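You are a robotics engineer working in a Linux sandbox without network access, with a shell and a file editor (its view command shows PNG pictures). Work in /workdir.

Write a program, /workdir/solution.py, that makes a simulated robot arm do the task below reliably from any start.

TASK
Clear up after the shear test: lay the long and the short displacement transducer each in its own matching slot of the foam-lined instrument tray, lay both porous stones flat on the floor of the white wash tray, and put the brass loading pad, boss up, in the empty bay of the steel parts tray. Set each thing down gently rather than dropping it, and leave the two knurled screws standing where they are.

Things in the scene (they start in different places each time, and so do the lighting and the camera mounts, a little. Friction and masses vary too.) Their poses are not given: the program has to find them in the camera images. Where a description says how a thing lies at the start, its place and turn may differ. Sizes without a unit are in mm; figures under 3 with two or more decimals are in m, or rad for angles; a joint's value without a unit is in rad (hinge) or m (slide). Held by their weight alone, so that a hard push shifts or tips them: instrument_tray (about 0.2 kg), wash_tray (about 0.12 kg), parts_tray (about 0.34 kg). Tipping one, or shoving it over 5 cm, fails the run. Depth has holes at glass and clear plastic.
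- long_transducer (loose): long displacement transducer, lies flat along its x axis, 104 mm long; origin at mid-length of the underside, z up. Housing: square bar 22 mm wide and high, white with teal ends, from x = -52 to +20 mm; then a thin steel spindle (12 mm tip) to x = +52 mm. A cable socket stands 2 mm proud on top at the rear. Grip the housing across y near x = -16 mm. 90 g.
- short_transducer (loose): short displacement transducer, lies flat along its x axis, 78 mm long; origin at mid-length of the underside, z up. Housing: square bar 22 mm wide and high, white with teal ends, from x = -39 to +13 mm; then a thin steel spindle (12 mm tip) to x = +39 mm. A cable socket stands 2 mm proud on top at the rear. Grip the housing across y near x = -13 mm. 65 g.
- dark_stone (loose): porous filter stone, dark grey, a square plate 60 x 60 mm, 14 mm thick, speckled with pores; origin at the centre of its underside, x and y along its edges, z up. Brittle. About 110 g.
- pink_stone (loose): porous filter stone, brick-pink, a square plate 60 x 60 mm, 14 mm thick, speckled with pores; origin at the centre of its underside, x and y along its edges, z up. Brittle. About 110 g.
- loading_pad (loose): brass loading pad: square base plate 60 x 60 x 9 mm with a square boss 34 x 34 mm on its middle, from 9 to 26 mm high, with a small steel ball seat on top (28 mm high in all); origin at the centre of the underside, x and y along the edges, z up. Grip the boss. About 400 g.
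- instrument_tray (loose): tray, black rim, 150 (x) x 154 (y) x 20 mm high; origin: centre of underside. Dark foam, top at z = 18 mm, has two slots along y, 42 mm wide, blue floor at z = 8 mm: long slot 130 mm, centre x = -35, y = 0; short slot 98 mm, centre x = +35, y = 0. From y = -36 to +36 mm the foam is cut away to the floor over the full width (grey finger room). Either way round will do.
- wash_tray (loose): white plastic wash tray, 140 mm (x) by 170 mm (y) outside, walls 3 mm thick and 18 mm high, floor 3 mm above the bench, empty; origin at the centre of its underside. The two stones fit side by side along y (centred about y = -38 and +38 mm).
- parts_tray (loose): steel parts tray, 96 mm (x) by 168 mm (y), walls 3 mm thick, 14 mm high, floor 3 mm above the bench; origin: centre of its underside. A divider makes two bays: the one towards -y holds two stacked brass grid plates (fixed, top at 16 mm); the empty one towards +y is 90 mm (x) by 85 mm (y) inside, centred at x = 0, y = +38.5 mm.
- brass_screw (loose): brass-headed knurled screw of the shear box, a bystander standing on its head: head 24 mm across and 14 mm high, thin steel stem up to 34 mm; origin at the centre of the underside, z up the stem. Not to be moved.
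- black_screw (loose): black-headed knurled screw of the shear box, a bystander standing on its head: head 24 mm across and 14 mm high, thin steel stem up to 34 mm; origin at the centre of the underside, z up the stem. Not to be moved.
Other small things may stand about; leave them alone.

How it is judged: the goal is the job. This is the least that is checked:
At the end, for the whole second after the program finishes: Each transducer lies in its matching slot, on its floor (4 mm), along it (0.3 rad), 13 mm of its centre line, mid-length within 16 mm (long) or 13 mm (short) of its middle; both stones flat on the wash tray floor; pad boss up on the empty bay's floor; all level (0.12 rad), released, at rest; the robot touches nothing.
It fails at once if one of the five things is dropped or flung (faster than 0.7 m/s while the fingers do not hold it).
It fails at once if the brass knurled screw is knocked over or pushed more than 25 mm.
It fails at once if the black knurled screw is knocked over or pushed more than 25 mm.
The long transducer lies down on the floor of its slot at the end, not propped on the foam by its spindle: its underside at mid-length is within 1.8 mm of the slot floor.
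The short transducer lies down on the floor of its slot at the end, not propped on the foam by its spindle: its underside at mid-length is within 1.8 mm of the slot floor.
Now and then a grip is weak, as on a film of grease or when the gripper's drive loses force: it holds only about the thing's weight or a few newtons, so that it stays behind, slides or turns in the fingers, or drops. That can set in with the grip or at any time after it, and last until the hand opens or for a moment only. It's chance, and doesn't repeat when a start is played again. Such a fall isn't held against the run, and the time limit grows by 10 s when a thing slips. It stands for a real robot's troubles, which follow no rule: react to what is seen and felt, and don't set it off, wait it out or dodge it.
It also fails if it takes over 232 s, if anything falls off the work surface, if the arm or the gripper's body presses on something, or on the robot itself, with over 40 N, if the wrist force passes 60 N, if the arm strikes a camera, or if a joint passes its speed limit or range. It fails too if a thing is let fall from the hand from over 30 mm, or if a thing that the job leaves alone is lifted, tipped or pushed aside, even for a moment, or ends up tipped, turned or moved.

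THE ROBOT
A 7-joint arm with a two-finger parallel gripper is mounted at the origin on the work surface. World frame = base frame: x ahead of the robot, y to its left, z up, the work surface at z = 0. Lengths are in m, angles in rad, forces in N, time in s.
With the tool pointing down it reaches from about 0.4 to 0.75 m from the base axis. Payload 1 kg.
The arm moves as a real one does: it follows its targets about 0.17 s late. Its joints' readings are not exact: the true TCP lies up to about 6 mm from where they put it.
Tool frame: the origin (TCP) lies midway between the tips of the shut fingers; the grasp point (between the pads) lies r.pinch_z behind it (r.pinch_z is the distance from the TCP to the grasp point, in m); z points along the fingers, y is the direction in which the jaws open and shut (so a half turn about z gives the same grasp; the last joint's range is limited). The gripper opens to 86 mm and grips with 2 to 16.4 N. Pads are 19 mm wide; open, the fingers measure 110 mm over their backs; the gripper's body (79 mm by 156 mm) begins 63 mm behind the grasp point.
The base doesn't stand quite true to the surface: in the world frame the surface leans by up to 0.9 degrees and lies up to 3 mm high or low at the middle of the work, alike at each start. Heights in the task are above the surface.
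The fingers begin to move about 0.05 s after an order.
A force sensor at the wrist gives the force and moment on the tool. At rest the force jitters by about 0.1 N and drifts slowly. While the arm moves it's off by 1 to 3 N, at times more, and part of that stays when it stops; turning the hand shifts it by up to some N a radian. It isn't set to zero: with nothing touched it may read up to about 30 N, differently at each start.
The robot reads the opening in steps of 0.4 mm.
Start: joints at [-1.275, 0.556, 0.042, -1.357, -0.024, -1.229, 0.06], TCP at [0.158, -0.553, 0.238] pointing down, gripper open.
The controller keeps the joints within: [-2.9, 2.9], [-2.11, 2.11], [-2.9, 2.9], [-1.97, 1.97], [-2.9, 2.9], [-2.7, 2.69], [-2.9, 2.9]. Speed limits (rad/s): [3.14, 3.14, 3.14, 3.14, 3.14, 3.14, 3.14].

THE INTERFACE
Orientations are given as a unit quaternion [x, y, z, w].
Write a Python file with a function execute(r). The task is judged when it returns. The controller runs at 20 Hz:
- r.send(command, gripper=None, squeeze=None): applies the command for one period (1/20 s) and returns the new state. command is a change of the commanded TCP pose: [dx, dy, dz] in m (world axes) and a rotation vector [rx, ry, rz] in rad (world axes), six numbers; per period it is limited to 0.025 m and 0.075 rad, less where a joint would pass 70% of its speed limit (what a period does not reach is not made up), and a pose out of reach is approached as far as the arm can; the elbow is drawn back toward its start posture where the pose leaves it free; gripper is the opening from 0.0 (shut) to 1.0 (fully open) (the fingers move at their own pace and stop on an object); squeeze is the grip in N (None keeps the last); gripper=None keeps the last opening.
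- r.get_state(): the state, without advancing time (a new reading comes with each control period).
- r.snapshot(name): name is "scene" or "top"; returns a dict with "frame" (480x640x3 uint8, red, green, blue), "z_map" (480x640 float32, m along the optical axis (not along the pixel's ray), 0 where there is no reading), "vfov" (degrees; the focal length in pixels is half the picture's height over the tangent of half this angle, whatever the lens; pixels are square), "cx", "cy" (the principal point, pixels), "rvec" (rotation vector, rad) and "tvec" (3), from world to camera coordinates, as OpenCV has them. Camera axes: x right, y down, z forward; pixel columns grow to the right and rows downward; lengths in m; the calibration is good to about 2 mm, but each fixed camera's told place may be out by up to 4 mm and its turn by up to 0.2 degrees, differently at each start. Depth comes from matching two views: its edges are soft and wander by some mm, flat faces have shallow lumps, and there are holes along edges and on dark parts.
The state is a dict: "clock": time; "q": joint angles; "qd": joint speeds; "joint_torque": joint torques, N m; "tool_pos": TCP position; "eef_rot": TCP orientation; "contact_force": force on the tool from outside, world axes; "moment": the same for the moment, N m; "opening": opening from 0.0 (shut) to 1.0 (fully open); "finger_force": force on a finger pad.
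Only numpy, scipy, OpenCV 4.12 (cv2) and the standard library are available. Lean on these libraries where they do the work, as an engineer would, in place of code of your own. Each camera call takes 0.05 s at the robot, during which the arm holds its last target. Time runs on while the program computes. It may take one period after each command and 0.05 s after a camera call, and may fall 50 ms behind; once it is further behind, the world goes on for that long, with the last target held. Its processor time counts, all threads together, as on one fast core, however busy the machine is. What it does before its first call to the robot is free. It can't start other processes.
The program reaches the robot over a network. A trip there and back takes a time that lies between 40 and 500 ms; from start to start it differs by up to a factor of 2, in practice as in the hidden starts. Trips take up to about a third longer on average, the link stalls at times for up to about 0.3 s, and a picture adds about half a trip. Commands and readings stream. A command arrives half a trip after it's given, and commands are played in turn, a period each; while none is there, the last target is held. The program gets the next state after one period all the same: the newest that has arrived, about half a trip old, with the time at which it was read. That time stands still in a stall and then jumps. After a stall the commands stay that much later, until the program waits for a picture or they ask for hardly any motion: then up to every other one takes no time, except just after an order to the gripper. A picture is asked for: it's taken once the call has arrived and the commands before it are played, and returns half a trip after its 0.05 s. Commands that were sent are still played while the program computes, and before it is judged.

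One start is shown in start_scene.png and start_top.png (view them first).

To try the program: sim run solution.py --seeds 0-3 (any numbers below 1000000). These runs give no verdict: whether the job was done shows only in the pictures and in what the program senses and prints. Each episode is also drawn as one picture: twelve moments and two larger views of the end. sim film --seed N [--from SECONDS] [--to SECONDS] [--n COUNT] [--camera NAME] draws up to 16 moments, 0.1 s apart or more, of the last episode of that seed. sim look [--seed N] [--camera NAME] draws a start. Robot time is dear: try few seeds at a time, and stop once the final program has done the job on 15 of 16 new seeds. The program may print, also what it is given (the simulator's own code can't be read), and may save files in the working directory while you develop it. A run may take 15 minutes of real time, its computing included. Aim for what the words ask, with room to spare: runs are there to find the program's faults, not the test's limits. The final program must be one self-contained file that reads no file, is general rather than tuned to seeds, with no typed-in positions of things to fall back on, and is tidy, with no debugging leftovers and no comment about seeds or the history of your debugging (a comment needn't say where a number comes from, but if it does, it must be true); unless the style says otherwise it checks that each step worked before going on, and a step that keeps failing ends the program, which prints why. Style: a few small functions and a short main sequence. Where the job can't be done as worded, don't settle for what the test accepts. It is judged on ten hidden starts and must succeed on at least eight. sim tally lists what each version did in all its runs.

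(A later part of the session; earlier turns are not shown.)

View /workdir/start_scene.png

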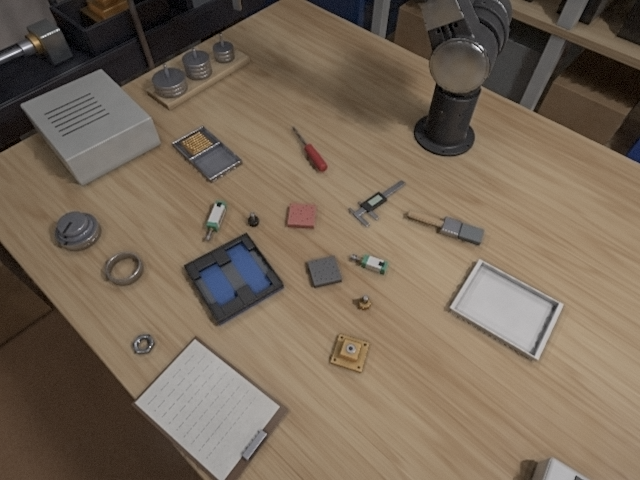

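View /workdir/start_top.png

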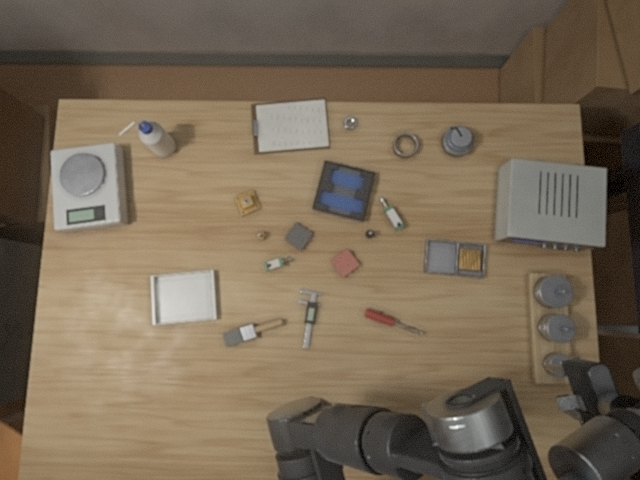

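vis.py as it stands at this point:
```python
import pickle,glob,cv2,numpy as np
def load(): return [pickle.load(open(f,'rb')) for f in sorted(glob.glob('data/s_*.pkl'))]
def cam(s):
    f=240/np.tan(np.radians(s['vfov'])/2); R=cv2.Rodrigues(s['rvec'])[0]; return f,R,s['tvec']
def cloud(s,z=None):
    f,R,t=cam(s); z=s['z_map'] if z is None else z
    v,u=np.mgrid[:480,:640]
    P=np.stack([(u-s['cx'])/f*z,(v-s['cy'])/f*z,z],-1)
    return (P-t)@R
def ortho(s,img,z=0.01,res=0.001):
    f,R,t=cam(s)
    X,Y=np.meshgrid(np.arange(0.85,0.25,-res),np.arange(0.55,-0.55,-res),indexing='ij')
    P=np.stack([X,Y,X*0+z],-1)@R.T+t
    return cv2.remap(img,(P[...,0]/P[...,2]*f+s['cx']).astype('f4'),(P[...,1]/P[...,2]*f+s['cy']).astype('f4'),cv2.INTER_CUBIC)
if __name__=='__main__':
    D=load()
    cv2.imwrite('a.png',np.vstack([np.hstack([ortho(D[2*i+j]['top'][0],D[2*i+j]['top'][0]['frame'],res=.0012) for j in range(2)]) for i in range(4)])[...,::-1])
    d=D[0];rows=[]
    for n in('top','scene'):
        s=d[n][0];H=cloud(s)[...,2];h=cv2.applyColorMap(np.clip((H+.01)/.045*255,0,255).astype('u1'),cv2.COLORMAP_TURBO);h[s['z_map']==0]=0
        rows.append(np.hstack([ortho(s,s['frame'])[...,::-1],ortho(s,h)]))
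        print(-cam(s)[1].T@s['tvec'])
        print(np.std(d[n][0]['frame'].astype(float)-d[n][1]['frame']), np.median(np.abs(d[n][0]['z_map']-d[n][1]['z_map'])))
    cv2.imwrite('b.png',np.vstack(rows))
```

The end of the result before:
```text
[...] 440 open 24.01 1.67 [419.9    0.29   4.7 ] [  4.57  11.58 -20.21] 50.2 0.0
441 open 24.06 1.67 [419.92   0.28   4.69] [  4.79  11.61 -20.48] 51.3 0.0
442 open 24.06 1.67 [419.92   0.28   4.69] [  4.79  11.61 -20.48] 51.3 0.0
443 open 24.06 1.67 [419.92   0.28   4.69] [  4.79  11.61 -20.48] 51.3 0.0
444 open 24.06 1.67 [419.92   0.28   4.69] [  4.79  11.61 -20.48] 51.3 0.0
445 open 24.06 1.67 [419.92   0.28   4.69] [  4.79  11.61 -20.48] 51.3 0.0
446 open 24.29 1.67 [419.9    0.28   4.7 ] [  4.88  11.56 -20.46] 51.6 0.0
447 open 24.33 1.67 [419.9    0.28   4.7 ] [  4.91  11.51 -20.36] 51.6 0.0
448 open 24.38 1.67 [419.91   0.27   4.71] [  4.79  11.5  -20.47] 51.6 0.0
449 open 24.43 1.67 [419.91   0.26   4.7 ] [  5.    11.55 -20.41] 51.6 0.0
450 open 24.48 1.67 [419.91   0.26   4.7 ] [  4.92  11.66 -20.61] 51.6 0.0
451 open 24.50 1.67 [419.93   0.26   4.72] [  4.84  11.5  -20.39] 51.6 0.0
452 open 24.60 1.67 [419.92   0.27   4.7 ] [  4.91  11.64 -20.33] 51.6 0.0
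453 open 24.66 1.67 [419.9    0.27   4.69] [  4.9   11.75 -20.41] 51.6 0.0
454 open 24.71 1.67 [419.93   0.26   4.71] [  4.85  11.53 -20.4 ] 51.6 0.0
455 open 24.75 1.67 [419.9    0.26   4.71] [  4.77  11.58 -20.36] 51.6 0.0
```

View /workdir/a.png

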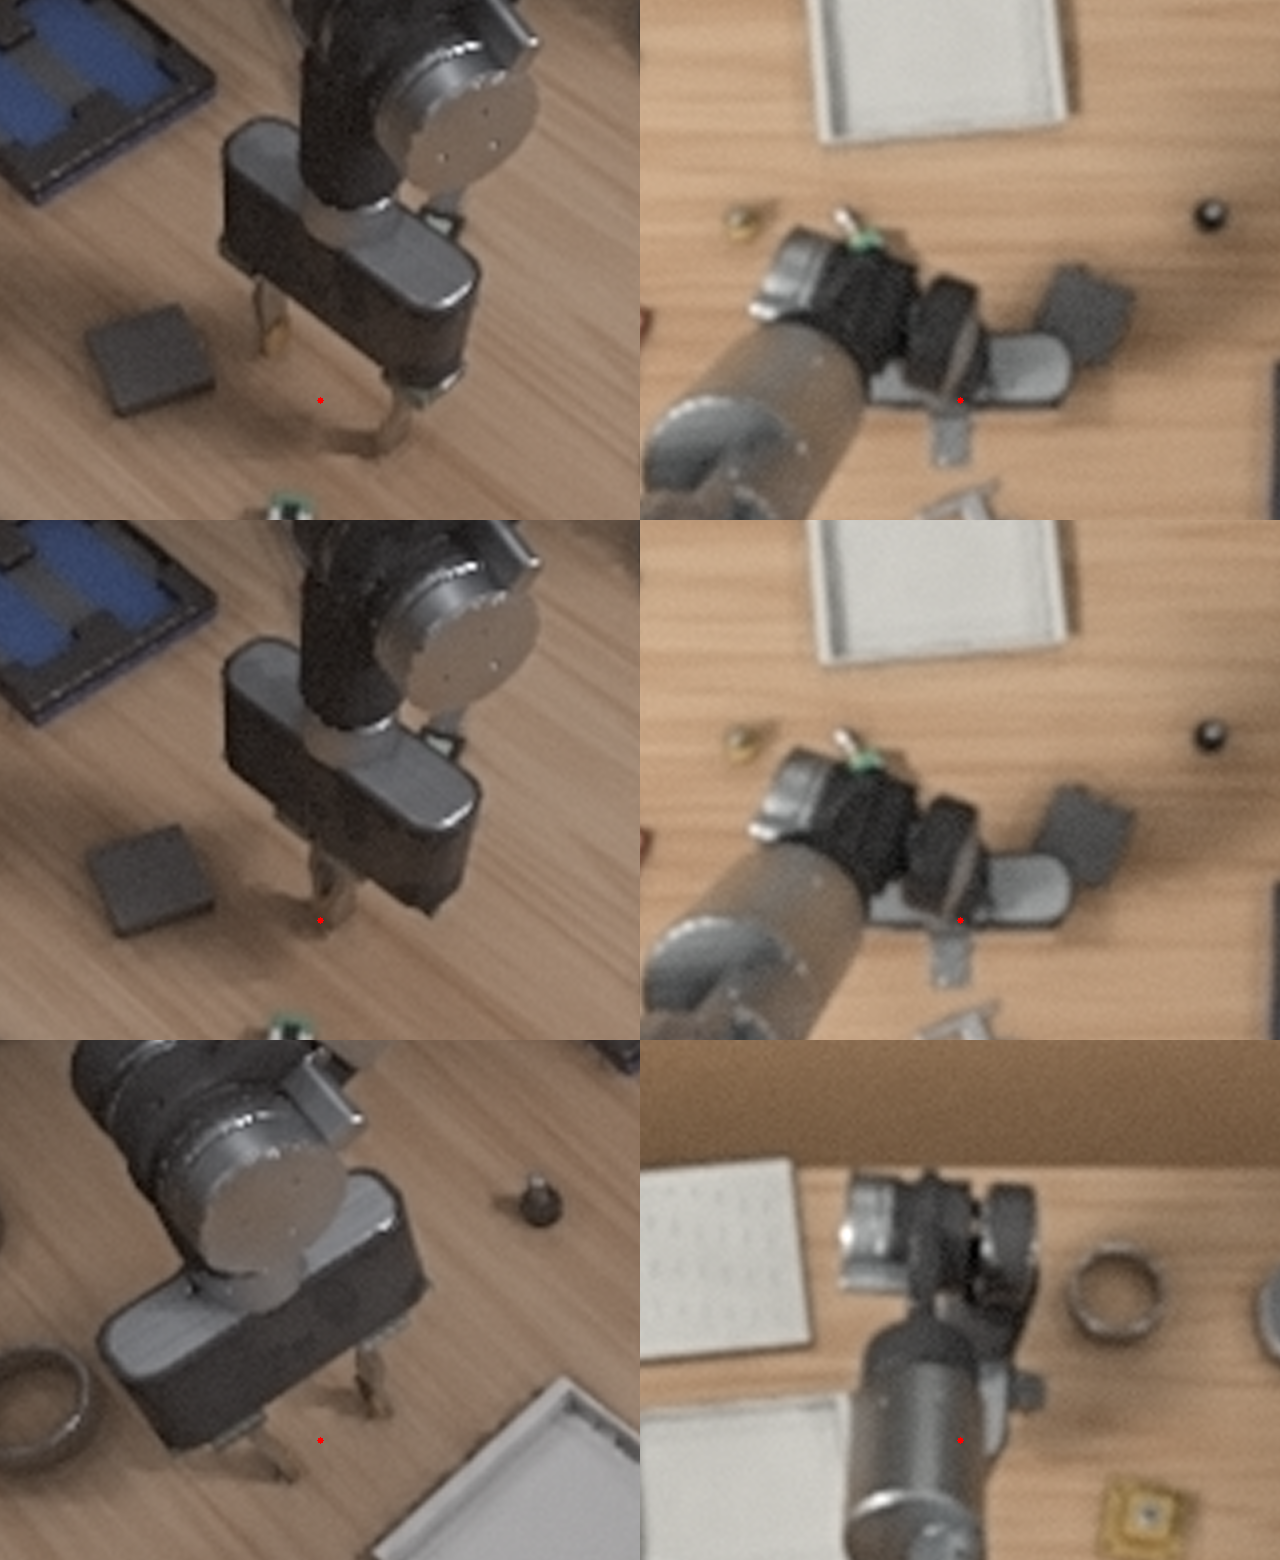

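```bash
cd /workdir; cat > p_model.py <<'E'
"""Clear up after the shear test: put two transducers, two stones and a loading pad in their trays.

Things are found by matching box models to a colour and height map of the bench, and then to
the edges in both pictures. Heights are found by touch. After each move the program looks again,
and whatever is not in its place (it slipped, or was set down badly) is picked up anew.
All poses are in the bench frame, in which the work surface is z = 0.
"""
from dataclasses import dataclass

import cv2
import numpy as np
from scipy import ndimage
from scipy.spatial.transform import Rotation

MM = 0.001


class Failure(Exception):
    """A step went wrong; the message says how."""


# ---------------------------------------------------------------- models
# A model is a list of boxes: (material, x0, x1, y0, y1, z0, z1) in mm, in the thing's own frame.

def square(material, half, z0, z1):
    return (material, -half, half, -half, half, z0, z1)


def walls(material, hx, hy, height):
    return [(material, -hx, 3 - hx, -hy, hy, 0, height), (material, hx - 3, hx, -hy, hy, 0, height),
            (material, -hx, hx, -hy, 3 - hy, 0, height), (material, -hx, hx, hy - 3, hy, 0, height)]


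def transducer(rear, front):
    return [("teal", rear, rear + 8, -11, 11, 0, 22), ("white", rear + 8, front - 8, -11, 11, 0, 22),
            ("teal", front - 8, front, -11, 11, 0, 22), ("steel", front, -rear, -4, 4, 7, 15),
            ("socket", rear + 4, rear + 15, -5, 5, 22, 24)]


def foam_tray():
    boxes = [("foam", -75, 75, -77, 77, 0, 7.9), ("blue", -56, -14, -65, 65, 7, 8), ("blue", 14, 56, -49, 49, 7, 8)]
    for x0, x1, start in ((-72, -56, 36), (-56, -14, 65), (-14, 14, 36), (14, 56, 49), (56, 72, 36)):
        boxes += [("foam", x0, x1, start, 74, 8, 18), ("foam", x0, x1, -74, -start, 8, 18)]
    return boxes + walls("foam", 75, 77, 20)


MODELS = {
    "instrument_tray": foam_tray(),
    "wash_tray": [("white", -70, 70, -85, 85, 0, 3)] + walls("white", 70, 85, 18),
    "parts_tray": [("steel", -48, 48, -84, 84, 0, 3), ("steel", -48, 48, -7, -4, 0, 14),
                   ("brass", -30, 30, -74, -14, 3, 16)] + walls("steel", 48, 84, 14),
    "pink_stone": [square("pink", 30, 0, 14)],
    "dark_stone": [square("grey", 30, 0, 14)],
    "loading_pad": [square("brass", 30, 0, 9), square("brass", 17, 9, 26), square("steel", 6, 26, 28)],
    "long_transducer": transducer(-52, 20),
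    "short_transducer": transducer(-39, 13),
}
SYMMETRY = {"wash_tray": 2, "pink_stone": 4, "dark_stone": 4, "loading_pad": 4}

# Colour relative to the bench's, as log green, log red/green and log blue/green: (means, spreads).
COLOURS = {
    "white": ((0.3, -0.22, 0.25), (0.2, 0.08, 0.1)),
    "steel": ((0.0, -0.22, 0.3), (0.5, 0.1, 0.12)),
    "grey": ((-0.45, -0.22, 0.28), (0.2, 0.08, 0.1)),
    "foam": ((-0.7, -0.22, 0.28), (0.5, 0.12, 0.15)),
    "socket": ((-0.6, -0.4, 0.25), (0.5, 0.25, 0.15)),
    "blue": ((-0.4, -0.65, 0.7), (0.4, 0.25, 0.2)),
    "teal": ((0.0, -0.55, 0.15), (0.3, 0.2, 0.12)),
    "pink": ((-0.25, 0.25, 0.25), (0.25, 0.12, 0.12)),
    "brass": ((-0.15, 0.0, -0.3), (0.35, 0.1, 0.15)),
}


@dataclass
class Pose:
    """Where a thing lies: its origin, its turn, and the slope of its underside along x and y."""
    xy: np.ndarray
    yaw: float
    z: float = 0.0
    slope: tuple = (0.0, 0.0)

    def to_bench(self, local):
        return self.xy + turned(local, self.yaw)

    def to_local(self, xy):
        return turned(xy - self.xy, -self.yaw)


def turned(xy, angle):
    xy = np.asarray(xy, float)
    x, y, c, s = xy[..., 0], xy[..., 1], np.cos(angle), np.sin(angle)
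    return np.stack([c * x - s * y, s * x + c * y], -1)


def wrap(angle, period=2 * np.pi):
    return (angle + period / 2) % period - period / 2


def model_top(name, local, grow=0.0):
    """Height and box index of a model's top over points of its own frame; 0 and -1 beside it."""
    x, y, g = local[..., 0] / MM, local[..., 1] / MM, grow / MM
    height, index = np.zeros(x.shape, np.float32), np.full(x.shape, -1)
    for i, (_, x0, x1, y0, y1, _, z1) in enumerate(MODELS[name]):
        on = (x >= x0 - g) & (x <= x1 + g) & (y >= y0 - g) & (y <= y1 + g) & (z1 * MM > height)
        height[on], index[on] = z1 * MM, i
    return height, index
E
cat > p_vis.py <<'E'


# ---------------------------------------------------------------- cameras and the map of the bench

CELL = 2.5 * MM
GRID = np.stack(np.meshgrid(np.arange(0.15, 0.86, CELL), np.arange(-0.68, 0.68, CELL), indexing="ij"), -1)


def sample(grid_map, xy):
    """Interpolate a map of the bench at the points xy."""
    cells = (xy - GRID[0, 0]) / CELL
    return ndimage.map_coordinates(grid_map, np.moveaxis(cells, -1, 0), order=1, mode="nearest")


def fit_plane(points):
    """Coefficients c of the plane z = c . (x, y, 1) in which most of the points lie."""
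    a = np.c_[points[:, :2], np.ones(len(points))]
    keep = np.abs(points[:, 2]) < 0.03
    for _ in range(7):
        c = np.linalg.lstsq(a[keep], points[keep, 2], rcond=None)[0]
        error = points[:, 2] - a @ c
        keep = np.abs(error) < 2.3 * error[keep].std()
    return c


class View:
    """One picture, with its camera and its depth points in the given frame (rotation, origin)."""

    def __init__(self, shot, frame=(Rotation.identity(), np.zeros(3))):
        to_camera = cv2.Rodrigues(np.asarray(shot["rvec"], float))[0]
        self.axes = to_camera @ frame[0].as_matrix()
        self.place = frame[0].inv().apply(-to_camera.T @ shot["tvec"] - frame[1])
        depth = shot["z_map"]
        self.focal = depth.shape[0] / 2 / np.tan(np.radians(shot["vfov"]) / 2)
        self.centre = np.array([shot["cx"], shot["cy"]])
        v, u = np.nonzero(depth > 0)
        rays = np.c_[(np.c_[u, v] - self.centre) / self.focal, np.ones(len(u))] @ self.axes
        points = self.place + rays * depth[v, u, None]
        work = (np.abs(points[:, 0] - 0.52) < 0.26) & (np.abs(points[:, 1]) < 0.5)
        self.plane = fit_plane(points[work][::5])
        # Depth is biased differently in each camera, so heights are taken from its own plane.
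        height = points[:, 2] - points[:, :2] @ self.plane[:2] - self.plane[2]
        self.points = self.place + rays * ((height - self.place[2]) / rays[:, 2])[:, None]
        red, green, blue = cv2.split(np.log(cv2.GaussianBlur(np.float32(shot["frame"]), (0, 0), 0.6) + 8))
        self.colour = cv2.merge([green, red - green, blue - green])
        weighted = self.colour * np.float32([1, 2, 2])
        self.gradients = [cv2.Scharr(weighted, -1, dx, 1 - dx, scale=1 / 32) for dx in (1, 0)]

    def project(self, points):
        p = (points - self.place) @ self.axes.T
        return np.float32(p[..., :2] / p[..., 2:] * self.focal + self.centre)


def bench_frame(shots):
    """The work surface's rotation and origin in the robot's frame."""
    a, b, c = np.mean([View(shot).plane for shot in shots], axis=0)
    middle = 0.55
    level = np.clip(0.5 * (a * middle + c), -3 * MM, 3 * MM)  # halved: depth's bias is as large as the true offset
    return Rotation.from_rotvec([b, -a, 0]), np.array([0, 0, level - a * middle])


def height_map(views):
    points = np.vstack([view.points for view in views])
    cells = np.round((points[:, :2] - GRID[0, 0]) / CELL).astype(int)
    shape = GRID.shape[:2]
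    keep = (cells >= 0).all(1) & (cells < shape).all(1) & (np.abs(points[:, 2] - 0.06) < 0.08)
    flat = np.ravel_multi_index(cells[keep].T, shape)
    total, count = (cv2.GaussianBlur(np.float32(np.bincount(flat, w, np.prod(shape)).reshape(shape)), (0, 0), 0.8)
                    for w in (points[keep, 2], None))
    return total / np.maximum(count, 1e-3)


def colour_map(view, height):
    """The view's colours seen from straight above, relative to the bare bench round about."""
    pixels = view.project(np.dstack([GRID, cv2.medianBlur(height, 3)]))
    colour = cv2.remap(view.colour, pixels, None, cv2.INTER_LINEAR, borderMode=cv2.BORDER_REPLICATE)
    colour -= np.median(colour[::3, ::3], axis=(0, 1))
    bare = np.float32((np.abs(height) < 4 * MM) & (np.abs(colour[..., 1:]).max(-1) < 0.1))
    light, weight = (ndimage.uniform_filter(m, 51) for m in (bare * colour[..., 0], bare))
    colour[..., 0] -= light / (weight + 0.01)
    return colour


class Sight:
    """What both cameras show at one moment."""

    def __init__(self, shots, frame):
        self.views = [View(shot, frame) for shot in shots]
        self.height = height_map(self.views)
        colours = [colour_map(view, self.height) for view in self.views]
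        self.misfit = {material: np.mean([saturate((((c - mean) / spread) ** 2).sum(-1) / 6) for c in colours], 0, np.float32)
                       for material, (mean, spread) in ((m, np.float32(v)) for m, v in COLOURS.items())}


def saturate(x):
    return x / (1 + x)


# ---------------------------------------------------------------- finding things

def template(name, yaw):
    """A model from above: zero-mean heights of unit norm, their window, and weights for each material."""
    boxes = MODELS[name]
    reach = max(np.hypot(max(-b[1], b[2]), max(-b[3], b[4])) for b in boxes) * MM + 8 * MM
    steps = np.arange(-int(reach / CELL), int(reach / CELL) + 1) * CELL
    height, index = model_top(name, turned(np.stack(np.meshgrid(steps, steps, indexing="ij"), -1), -yaw))
    window = cv2.dilate(np.float32(index >= 0), np.ones((3, 3)), iterations=3)
    height = cv2.GaussianBlur(height, (0, 0), 1.2)
    height = (height - np.average(height, weights=window)) * window
    masks = {m: np.float32(np.isin(index, [i for i, b in enumerate(boxes) if b[0] == m])) for m in {b[0] for b in boxes}}
    total = sum(mask.sum() ** 0.5 for mask in masks.values())
    weights = {m: mask / np.float32(mask.sum() ** 0.5 * total) for m, mask in masks.items()}
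    return np.float32(height / np.linalg.norm(height)), window, weights


def search(sight, name, allowed):
    """The best match of a model among the allowed cells: its rough pose and a score of up to 1."""
    rows, columns = np.nonzero(allowed)
    pad = 50
    crop = np.s_[max(rows.min() - pad, 0):rows.max() + pad, max(columns.min() - pad, 0):columns.max() + pad]
    height = np.minimum(sight.height[crop], 0.05)
    best = (None, -np.inf)
    for yaw in np.radians(np.arange(0, 360 / SYMMETRY.get(name, 1), 10)):
        shape, window, weights = template(name, yaw)
        spread = cv2.filter2D(height ** 2, -1, window) - cv2.filter2D(height, -1, window) ** 2 / window.sum()
        likeness = cv2.filter2D(height, -1, shape) / np.sqrt(np.maximum(spread, window.sum() * (3 * MM) ** 2))
        misfit = sum(cv2.filter2D(sight.misfit[m][crop], -1, w) for m, w in weights.items())
        score = np.where(allowed[crop], 0.4 * likeness + 0.6 * (1 - misfit), -np.inf)
        cell = np.unravel_index(score.argmax(), score.shape)
        if score[cell] > best[1]:
            best = (Pose(GRID[crop][cell], yaw), score[cell])
    return best


def edge_pieces(name):
    """The level edges of a model, in short pieces of four points: an array (pieces, 4, 3)."""
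    pieces = []
    for _, x0, x1, y0, y1, z0, z1 in MODELS[name]:
        for z in (z0, z1):
            corners = np.array([(x0, y0, z), (x1, y0, z), (x1, y1, z), (x0, y1, z)], float)
            for a, b in zip(corners, np.roll(corners, 1, 0)):
                n = int(round(np.linalg.norm(b - a) / 12))
                along = (np.arange(4 * n) + 0.5) / max(4 * n, 1)
                pieces.append((a + np.outer(along, b - a)).reshape(n, 4, 3))
    return np.concatenate(pieces) * MM


def visible(name, points, eye):
    """Which of a model's points no box of it hides from the eye (all in the model's frame)."""
    boxes = np.array([b[1:] for b in MODELS[name]]).reshape(-1, 3, 2) * MM + [0.05 * MM, -0.05 * MM]
    t = (boxes - points[:, None, :, None]) / (eye - points)[:, None, :, None]
    enter, leave = t.min(-1).max(-1), t.max(-1).min(-1)
    return ~((enter < leave) & (leave > 0)).any(1)


def fit_edges(view, name, pose):
    """The (x, y, yaw) near a rough pose at which the model's edges lie best on the picture's."""
    pieces = edge_pieces(name)
    eye = np.r_[pose.to_local(view.place[:2]), view.place[2] - pose.z]
    pieces = pieces[visible(name, pieces.mean(1), eye)]
    flat = pieces[..., :2]
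    z = pose.z + pieces[..., 2] + turned(flat, pose.yaw) @ pose.slope
    radius = np.linalg.norm(flat, axis=-1).max()
    best = np.r_[pose.xy, pose.yaw]
    for step, n in ((1.6 * MM, 4), (0.7 * MM, 2), (0.3 * MM, 2)):
        span = np.arange(-n, n + 1)
        trials = best + np.stack(np.meshgrid(span, span, span), -1).reshape(-1, 3) * [step, step, step / radius]
        xy = trials[:, None, None, :2] + turned(flat, trials[:, 2, None, None])
        pixels = view.project(np.concatenate([xy, np.broadcast_to(z[..., None], xy.shape[:3] + (1,))], -1))
        along = pixels[:, :, -1] - pixels[:, :, 0]
        along /= np.linalg.norm(along, axis=-1, keepdims=True)
        gx, gy = (cv2.remap(g, pixels.reshape(len(trials), -1, 2), None, cv2.INTER_LINEAR).reshape(len(trials), -1, 4, 3).mean(2)
                  for g in view.gradients)
        contrast = np.linalg.norm(gx * along[..., 1:] - gy * along[..., :1], axis=-1)
        best = trials[np.sqrt(contrast + 0.01).sum(1).argmax()]
    return best
E
cat > t1.py <<'E'
exec(open('p_model.py').read()+open('p_vis.py').read())
import time,pickle
from vis import load
np.set_printoptions(precision=1,suppress=True,linewidth=200)
cv2.setNumThreads(1)
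out=[];crops={n:[[],[]] for n in MODELS};col={m:[] for m in COLOURS}
for d in load():
    t=time.time()
    shots=[d['top'][0],d['scene'][0]];fr=bench_frame(shots);S=Sight(shots,fr);t1=time.time()
    r=np.linalg.norm(GRID,axis=-1);al=(r>.35)&(r<.8)&(GRID[...,0]>.25)
    cm=[colour_map(v,S.height) for v in S.views]
    for n in MODELS:
        ta=time.time();p,sc=search(S,n,al);tb=time.time()
        f=[fit_edges(v,n,p) for v in S.views];tc=time.time()
        p2,sc2=search(S,n,al&(np.linalg.norm(GRID-p.xy,axis=-1)>.06))
        print('%17s %.2f 2nd %.2f'%(n,sc,sc2),p.xy*1e3,'r%.2f'%np.hypot(*p.xy),round(np.degrees(p.yaw)),'mean-c',(np.mean(f,0)-np.r_[p.xy,p.yaw])*[1e3,1e3,57.3],'diff',(f[0]-f[1])*[1e3,1e3,57.3],'%.2f %.2f'%(tb-ta,tc-tb))
        P=Pose(np.mean(f,0)[:2],np.mean(f,0)[2]);h,idx=model_top(n,P.to_local(GRID))
        for m in {b[0] for b in MODELS[n]}:
            k=np.isin(idx,[i for i,b in enumerate(MODELS[n]) if b[0]==m])
            for c in cm: col[m].append((n,np.median(c[k],0)))
        zt={'instrument_tray':.018,'wash_tray':.018,'parts_tray':.014,'loading_pad':.026}.get(n,.014 if 'stone' in n else .022)
        ext=.1 if 'tray' in n else .06
        g=np.stack(np.meshgrid(np.linspace(-ext,ext,300),np.linspace(ext,-ext,300)),-1)
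        for j,(v,ff,s) in enumerate(zip(S.views,f,shots)):
            xy=Pose(ff[:2],ff[2]).to_bench(g);im=cv2.remap(s['frame'],v.project(np.dstack([xy,np.full((300,300),zt)])),None,cv2.INTER_CUBIC)
            for b in MODELS[n]:
                if abs(b[6]*MM-zt)<.003:
                    for x in b[1:3]:
                        for y in b[3:5]: cv2.circle(im,(round(149.5+x*MM/ext*149.5),round(149.5-y*MM/ext*149.5)),2,(255,0,0),-1)
            crops[n][j].append(im)
    print('sight %.2f'%(t1-t),fr[1]*1e3)
for k,ns in enumerate([list(MODELS)[:3],list(MODELS)[3:6],list(MODELS)[6:]]):
    cv2.imwrite('c%d.png'%k,np.vstack([np.hstack(crops[n][j][:8]) for n in ns for j in(0,1)])[...,::-1])
np.set_printoptions(precision=2)
for m in col:
    for n in {a for a,b in col[m]}:
        v=np.array([b for a,b in col[m] if a==n]);print(m,n,v.mean(0),v.std(0))
E
OMP_NUM_THREADS=1 OPENBLAS_NUM_THREADS=1 python3 t1.py
```

```text
  instrument_tray 0.75 2nd 0.49 [ 362.5 -297.5] r0.47 350 mean-c [0.  0.  4.5] diff [8.8 0.7 0. ] 11.14 1.75
        wash_tray 0.64 2nd 0.48 [675.  15.] r0.68 0 mean-c [ 5.1 -3.7  4.4] diff [6.5 3.6 0. ] 3.39 0.55
       parts_tray 0.80 2nd 0.67 [465. 470.] r0.66 10 mean-c [ 4.6 -2.3 -2.2] diff [4.9 0.  1. ] 9.02 1.24
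       pink_stone 0.81 2nd 0.60 [460. 265.] r0.53 70 mean-c [ 1.4  2.1 -3.2] diff [6.8 2.2 0.8] 2.39 0.05
       dark_stone 0.73 2nd 0.63 [472.5 -87.5] r0.48 70 mean-c [ 2.6  0.6 -4.2] diff [7.6 0.6 0.4] 2.22 0.06
      loading_pad 0.84 2nd 0.70 [ 657.5 -285. ] r0.72 70 mean-c [1.1 2.1 8.7] diff [ 5.5  0.3 -1.2] 2.56 0.11
  long_transducer 0.73 2nd 0.68 [632.5 282.5] r0.69 320 mean-c [ 3.9  0.2 -4.8] diff [7.1 1.  2.3] 16.88 0.16
 short_transducer 0.75 2nd 0.72 [520.   62.5] r0.52 30 mean-c [2.  2.4 5.8] diff [6.5 1.  1.7] 17.43 0.18
sight 1.85 [ 0.   0.  -4.4]
  instrument_tray 0.78 2nd 0.51 [422.5 400. ] r0.58 10 mean-c [ 1.   0.3 -2.7] diff [-5.1  7.6 -0.4] 9.87 1.35
        wash_tray 0.62 2nd 0.41 [ 630.  -102.5] r0.64 20 mean-c [ 1.5  1.1 -3.9] diff [-7.1 -1.6  0.1] 4.67 0.64
       parts_tray 0.77 2nd 0.63 [ 430. -450.] r0.62 10 mean-c [ 1.6  2.6 -0.4] diff [-5.8  1.2  0.4] 9.53 0.66
       pink_stone 0.87 2nd 0.61 [520. 200.] r0.56 80 mean-c [ 2.  -2.  -3.2] diff [-5.7  2.3 -0.8] 1.73 0.08
       dark_stone 0.75 2nd 0.68 [ 565.  -337.5] r0.66 70 mean-c [-0.2  3.4  3.7] diff [-4.8  4.3  0.6] 1.83 0.06
      loading_pad 0.81 2nd 0.64 [667.5 185. ] r0.69 80 mean-c [0.2 0.7 0.6] diff [-5.4  4.5 -1.2] 2.09 0.16
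  long_transducer 0.74 2nd 0.69 [ 487.5 -247.5] r0.55 70 mean-c [1.2 3.3 0.5] diff [-3.1  1.  -1.8] 17.65 0.18
 short_transducer 0.74 2nd 0.73 [565.   67.5] r0.57 350 mean-c [2.2 1.4 0.7] diff [-2.9  2.8 -4.3] 15.37 0.15
sight 1.06 [ 0.   0.  -9.1]
  instrument_tray 0.80 2nd 0.53 [ 377.5 -242.5] r0.45 20 mean-c [ 0.5  0.9 -4.5] diff [ 3.4 -7.   0. ] 9.55 2.15
        wash_tray 0.63 2nd 0.43 [672.5 -47.5] r0.67 170 mean-c [ 2.1 -2.7 -3.5] diff [ 6.8 -8.  -0.1] 4.23 0.55
       parts_tray 0.79 2nd 0.67 [345. 420.] r0.54 10 mean-c [ 2.2 -3.   1.6] diff [ 2.   3.5 -0.7] 9.64 0.54
       pink_stone 0.85 2nd 0.60 [ 682.5 -232.5] r0.72 20 mean-c [1.2 4.7 4.2] diff [ 6.3 -4.8  0.6] 2.34 0.06
       dark_stone 0.79 2nd 0.70 [517.5 -70. ] r0.52 50 mean-c [0.7 1.5 5.1] diff [ 4.5 -5.7  1.4] 2.49 0.07
      loading_pad 0.81 2nd 0.73 [ 567.5 -247.5] r0.62 70 mean-c [ 1.1  1.6 -5.5] diff [-1.5 -5.6 -0.3] 3.21 0.18
  long_transducer 0.77 2nd 0.70 [460. 105.] r0.47 310 mean-c [1.6 0.6 4. ] diff [ 3.8 -5.1 -1.1] 15.27 0.10
 short_transducer 0.75 2nd 0.75 [452.5 112.5] r0.47 310 mean-c [0.5 0.6 0.3] diff [ 0.9 -6.1 -8.6] 12.89 0.13
sight 0.61 [ 0.   0.  -8.3]
  instrument_tray 0.81 2nd 0.51 [467.5 262.5] r0.54 0 mean-c [2.6 0.  2.9] diff [ 0.6 -0.8 -0.2] 9.77 1.67
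        wash_tray 0.62 2nd 0.42 [ 642.5 -105. ] r0.65 0 mean-c [ 3.6 -1.5  4.4] diff [ 0.6 -6.7  0. ] 4.18 0.58
       parts_tray 0.76 2nd 0.66 [ 487.5 -397.5] r0.63 20 mean-c [ 3.5  5.5 -5. ] diff [-3.1 -3.9  0. ] 8.25 0.52
       pink_stone 0.86 2nd 0.61 [645. 285.] r0.71 10 mean-c [-2.7 -0.8  1.9] diff [-4.8 -8.8 -3.9] 2.49 0.11
       dark_stone 0.78 2nd 0.63 [ 625. -270.] r0.68 80 mean-c [ 0.5  1.8 -0.5] diff [-2.2 -5.5 -1. ] 2.11 0.12
      loading_pad 0.82 2nd 0.74 [470.  102.5] r0.48 70 mean-c [0. 2. 8.] diff [-7.2 -3.9  2.8] 2.60 0.18
  long_transducer 0.74 2nd 0.68 [585.   37.5] r0.59 20 mean-c [-2.5 -0.2  5.8] diff [-7.7 -6.8 -0.3] 17.77 0.12
 short_transducer 0.74 2nd 0.72 [ 427.5 -110. ] r0.44 290 mean-c [-0.3  0.1 -5.3] diff [-3.9 -5.3 -4. ] 17.39 0.09
sight 0.65 [ 0.   0.  -7.1]
  instrument_tray 0.81 2nd 0.51 [ 417.5 -265. ] r0.49 10 mean-c [0.6 1.6 2.7] diff [-2.   2.5 -0.2] 10.43 1.58
        wash_tray 0.62 2nd 0.41 [397.5 480. ] r0.62 160 mean-c [ 4.8 -5.5  3.3] diff [-1.8  3.8 -0.6] 3.32 0.56
       parts_tray 0.78 2nd 0.66 [642.5   7.5] r0.64 0 mean-c [ 1.4  2.  -1.6] diff [-6.  -0.3  0.8] 8.54 0.30
       pink_stone 0.87 2nd 0.62 [530. 335.] r0.63 40 mean-c [0.  0.1 1.5] diff [ 0.7 -0.3  0.3] 2.55 0.13
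       dark_stone 0.75 2nd 0.61 [ 562.5 -195. ] r0.60 70 mean-c [-1.6  1.1  0.2] diff [-2.4  0.9 -0.4] 2.30 0.10
      loading_pad 0.83 2nd 0.70 [ 427.5 -105. ] r0.44 50 mean-c [ 1.9 -2.  -4.2] diff [-4.4  4.5  0.4] 2.93 0.12
  long_transducer 0.77 2nd 0.65 [ 627.5 -127.5] r0.64 350 mean-c [-0.2  2.4  1.2] diff [-2.8 -0.8 -1.6] 16.99 0.16
 short_transducer 0.76 2nd 0.73 [527.5  62.5] r0.53 260 mean-c [1.5 0.1 5.7] diff [-1.1  0.7 -0.9] 16.32 0.13
sight 0.81 [ 0.   0.  -7.4]
  instrument_tray 0.76 2nd 0.50 [327.5 290. ] r0.44 0 mean-c [3.6 0.3 1.6] diff [-6.4 -0.6  0.3] 10.43 1.28
        wash_tray 0.70 2nd 0.40 [617.5  42.5] r0.62 0 mean-c [ 0.7 -2.3 -2. ] diff [ -1.9 -11.   -0.4] 4.64 0.73
       parts_tray 0.77 2nd 0.64 [ 540.  -327.5] r0.63 10 mean-c [-0.3  2.6  3.6] diff [-5.7 -9.7 -0.4] 7.80 0.42
       pink_stone 0.82 2nd 0.61 [ 467.5 -115. ] r0.48 10 mean-c [ 0.5  2.  -2.8] diff [-4.1 -1.7 -1.2] 2.04 0.06
       dark_stone 0.71 2nd 0.61 [522.5 332.5] r0.62 40 mean-c [ 0.3 -0.7  6.5] diff [-5.2 -3.2  1.4] 2.09 0.06
      loading_pad 0.80 2nd 0.67 [ 372.5 -255. ] r0.45 60 mean-c [ 3.6  4.  -2.6] diff [-6.4 -2.3  1.5] 2.15 0.10
  long_transducer 0.72 2nd 0.66 [ 565. -175.] r0.59 10 mean-c [0.8 2.4 7. ] diff [-4.8 -3.4 -0.5] 12.43 0.10
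 short_transducer 0.75 2nd 0.70 [557.5 207.5] r0.59 300 mean-c [1.1 0.3 5.7] diff [-4.9 -2.6  0.3] 13.27 0.15
sight 0.64 [ 0.   0.  -6.5]
  instrument_tray 0.79 2nd 0.50 [ 525. -345.] r0.63 0 mean-c [ 1.9  2.7 -0.2] diff [-2.  -1.7  0. ] 8.03 1.44
        wash_tray 0.70 2nd 0.41 [572.5  67.5] r0.58 0 mean-c [ 0.  -2.5  0.8] diff [  2.4 -10.   -0.5] 3.63 0.60
       parts_tray 0.79 2nd 0.66 [345.  432.5] r0.55 350 mean-c [ 1.8 -3.5  2.2] diff [-1.  -3.9  0.2] 9.11 0.32
       pink_stone 0.82 2nd 0.62 [ 502.5 -167.5] r0.53 10 mean-c [-1.1  1.3 -8.5] diff [-2.8 -0.6 -0.1] 1.90 0.07
       dark_stone 0.73 2nd 0.65 [425. -60.] r0.43 70 mean-c [ 0.6  1.6 -0.8] diff [-2.  -1.4 -2.8] 1.86 0.05
      loading_pad 0.84 2nd 0.71 [ 667.5 -182.5] r0.69 10 mean-c [-1.5  1.  -1.4] diff [-6.1 -1.3 -0.8] 2.38 0.10
  long_transducer 0.79 2nd 0.67 [452.5 227.5] r0.51 340 mean-c [ 2.2 -0.3  0.2] diff [ 1.4 -3.2 -1.1] 17.22 0.19
 short_transducer 0.79 2nd 0.76 [675. 195.] r0.70 290 mean-c [1.9 1.  2.9] diff [ 2.  -2.7  7.8] 15.14 0.09
sight 0.63 [ 0.   0.  -5.7]
  instrument_tray 0.85 2nd 0.54 [462.5 332.5] r0.57 0 mean-c [ 2.  -0.6  0.7] diff [-1.6 -1.2  0.3] 8.22 0.89
        wash_tray 0.71 2nd 0.44 [ 372.5 -257.5] r0.45 0 mean-c [0.9 3.  0.4] diff [ 0.   6.8 -0.4] 3.77 0.60
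       parts_tray 0.82 2nd 0.68 [580.   77.5] r0.59 350 mean-c [ 0.   0.6 -0.8] diff [-1.4 -4.4 -0.6] 7.95 0.49
       pink_stone 0.85 2nd 0.61 [ 535.  -317.5] r0.62 10 mean-c [ 1.   2.5 -1.6] diff [ 0.3 -1.3  2.1] 1.82 0.06
       dark_stone 0.81 2nd 0.62 [615. 270.] r0.67 70 mean-c [ 0.5 -0.1 -3.6] diff [-0.9 -3.5 -1.7] 2.24 0.06
      loading_pad 0.85 2nd 0.75 [450.  172.5] r0.48 20 mean-c [-2.6 -1.   3.2] diff [-9.  -5.1  0.8] 2.64 0.20
  long_transducer 0.80 2nd 0.70 [ 562.5 -122.5] r0.58 330 mean-c [1.5 1.6 2.6] diff [-1.1 -3.2  1.1] 17.18 0.12
 short_transducer 0.79 2nd 0.77 [435.    7.5] r0.44 30 mean-c [1.5 0.5 1.8] diff [-1.1 -4.1 -1. ] 17.78 0.12
sight 0.64 [ 0.   0.  -5.7]
white long_transducer [ 0.26 -0.15  0.16] [0.04 0.01 0.02]
white wash_tray [ 0.25 -0.15  0.18] [0.02 0.01 0.02]
white short_transducer [ 0.23 -0.15  0.16] [0.05 0.01 0.02]
steel loading_pad [-0.18 -0.06  0.07] [0.1  0.02 0.04]
steel parts_tray [-0.13 -0.13  0.21] [0.24 0.03 0.02]
steel short_transducer [-0.21 -0.08  0.06] [0.15 0.06 0.03]
steel long_transducer [-0.26 -0.04  0.05] [0.09 0.02 0.03]
grey dark_stone [-0.31 -0.13  0.19] [0.06 0.01 0.02]
foam instrument_tray [-0.58 -0.14  0.22] [0.16 0.02 0.02]
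socket long_transducer [-0.33 -0.25  0.09] [0.16 0.05 0.03]
socket short_transducer [-0.3  -0.25  0.09] [0.13 0.06 0.03]
blue instrument_tray [-0.27 -0.35  0.51] [0.1  0.05 0.06]
teal long_transducer [-0.15 -0.25  0.04] [0.09 0.04 0.02]
teal short_transducer [-0.09 -0.25  0.05] [0.08 0.06 0.04]
pink pink_stone [-0.19  0.21  0.13] [0.06 0.02 0.02]
brass loading_pad [-0.2   0.04 -0.15] [0.11 0.02 0.02]
brass parts_tray [-0.1   0.02 -0.16] [0.22 0.03 0.02]
```

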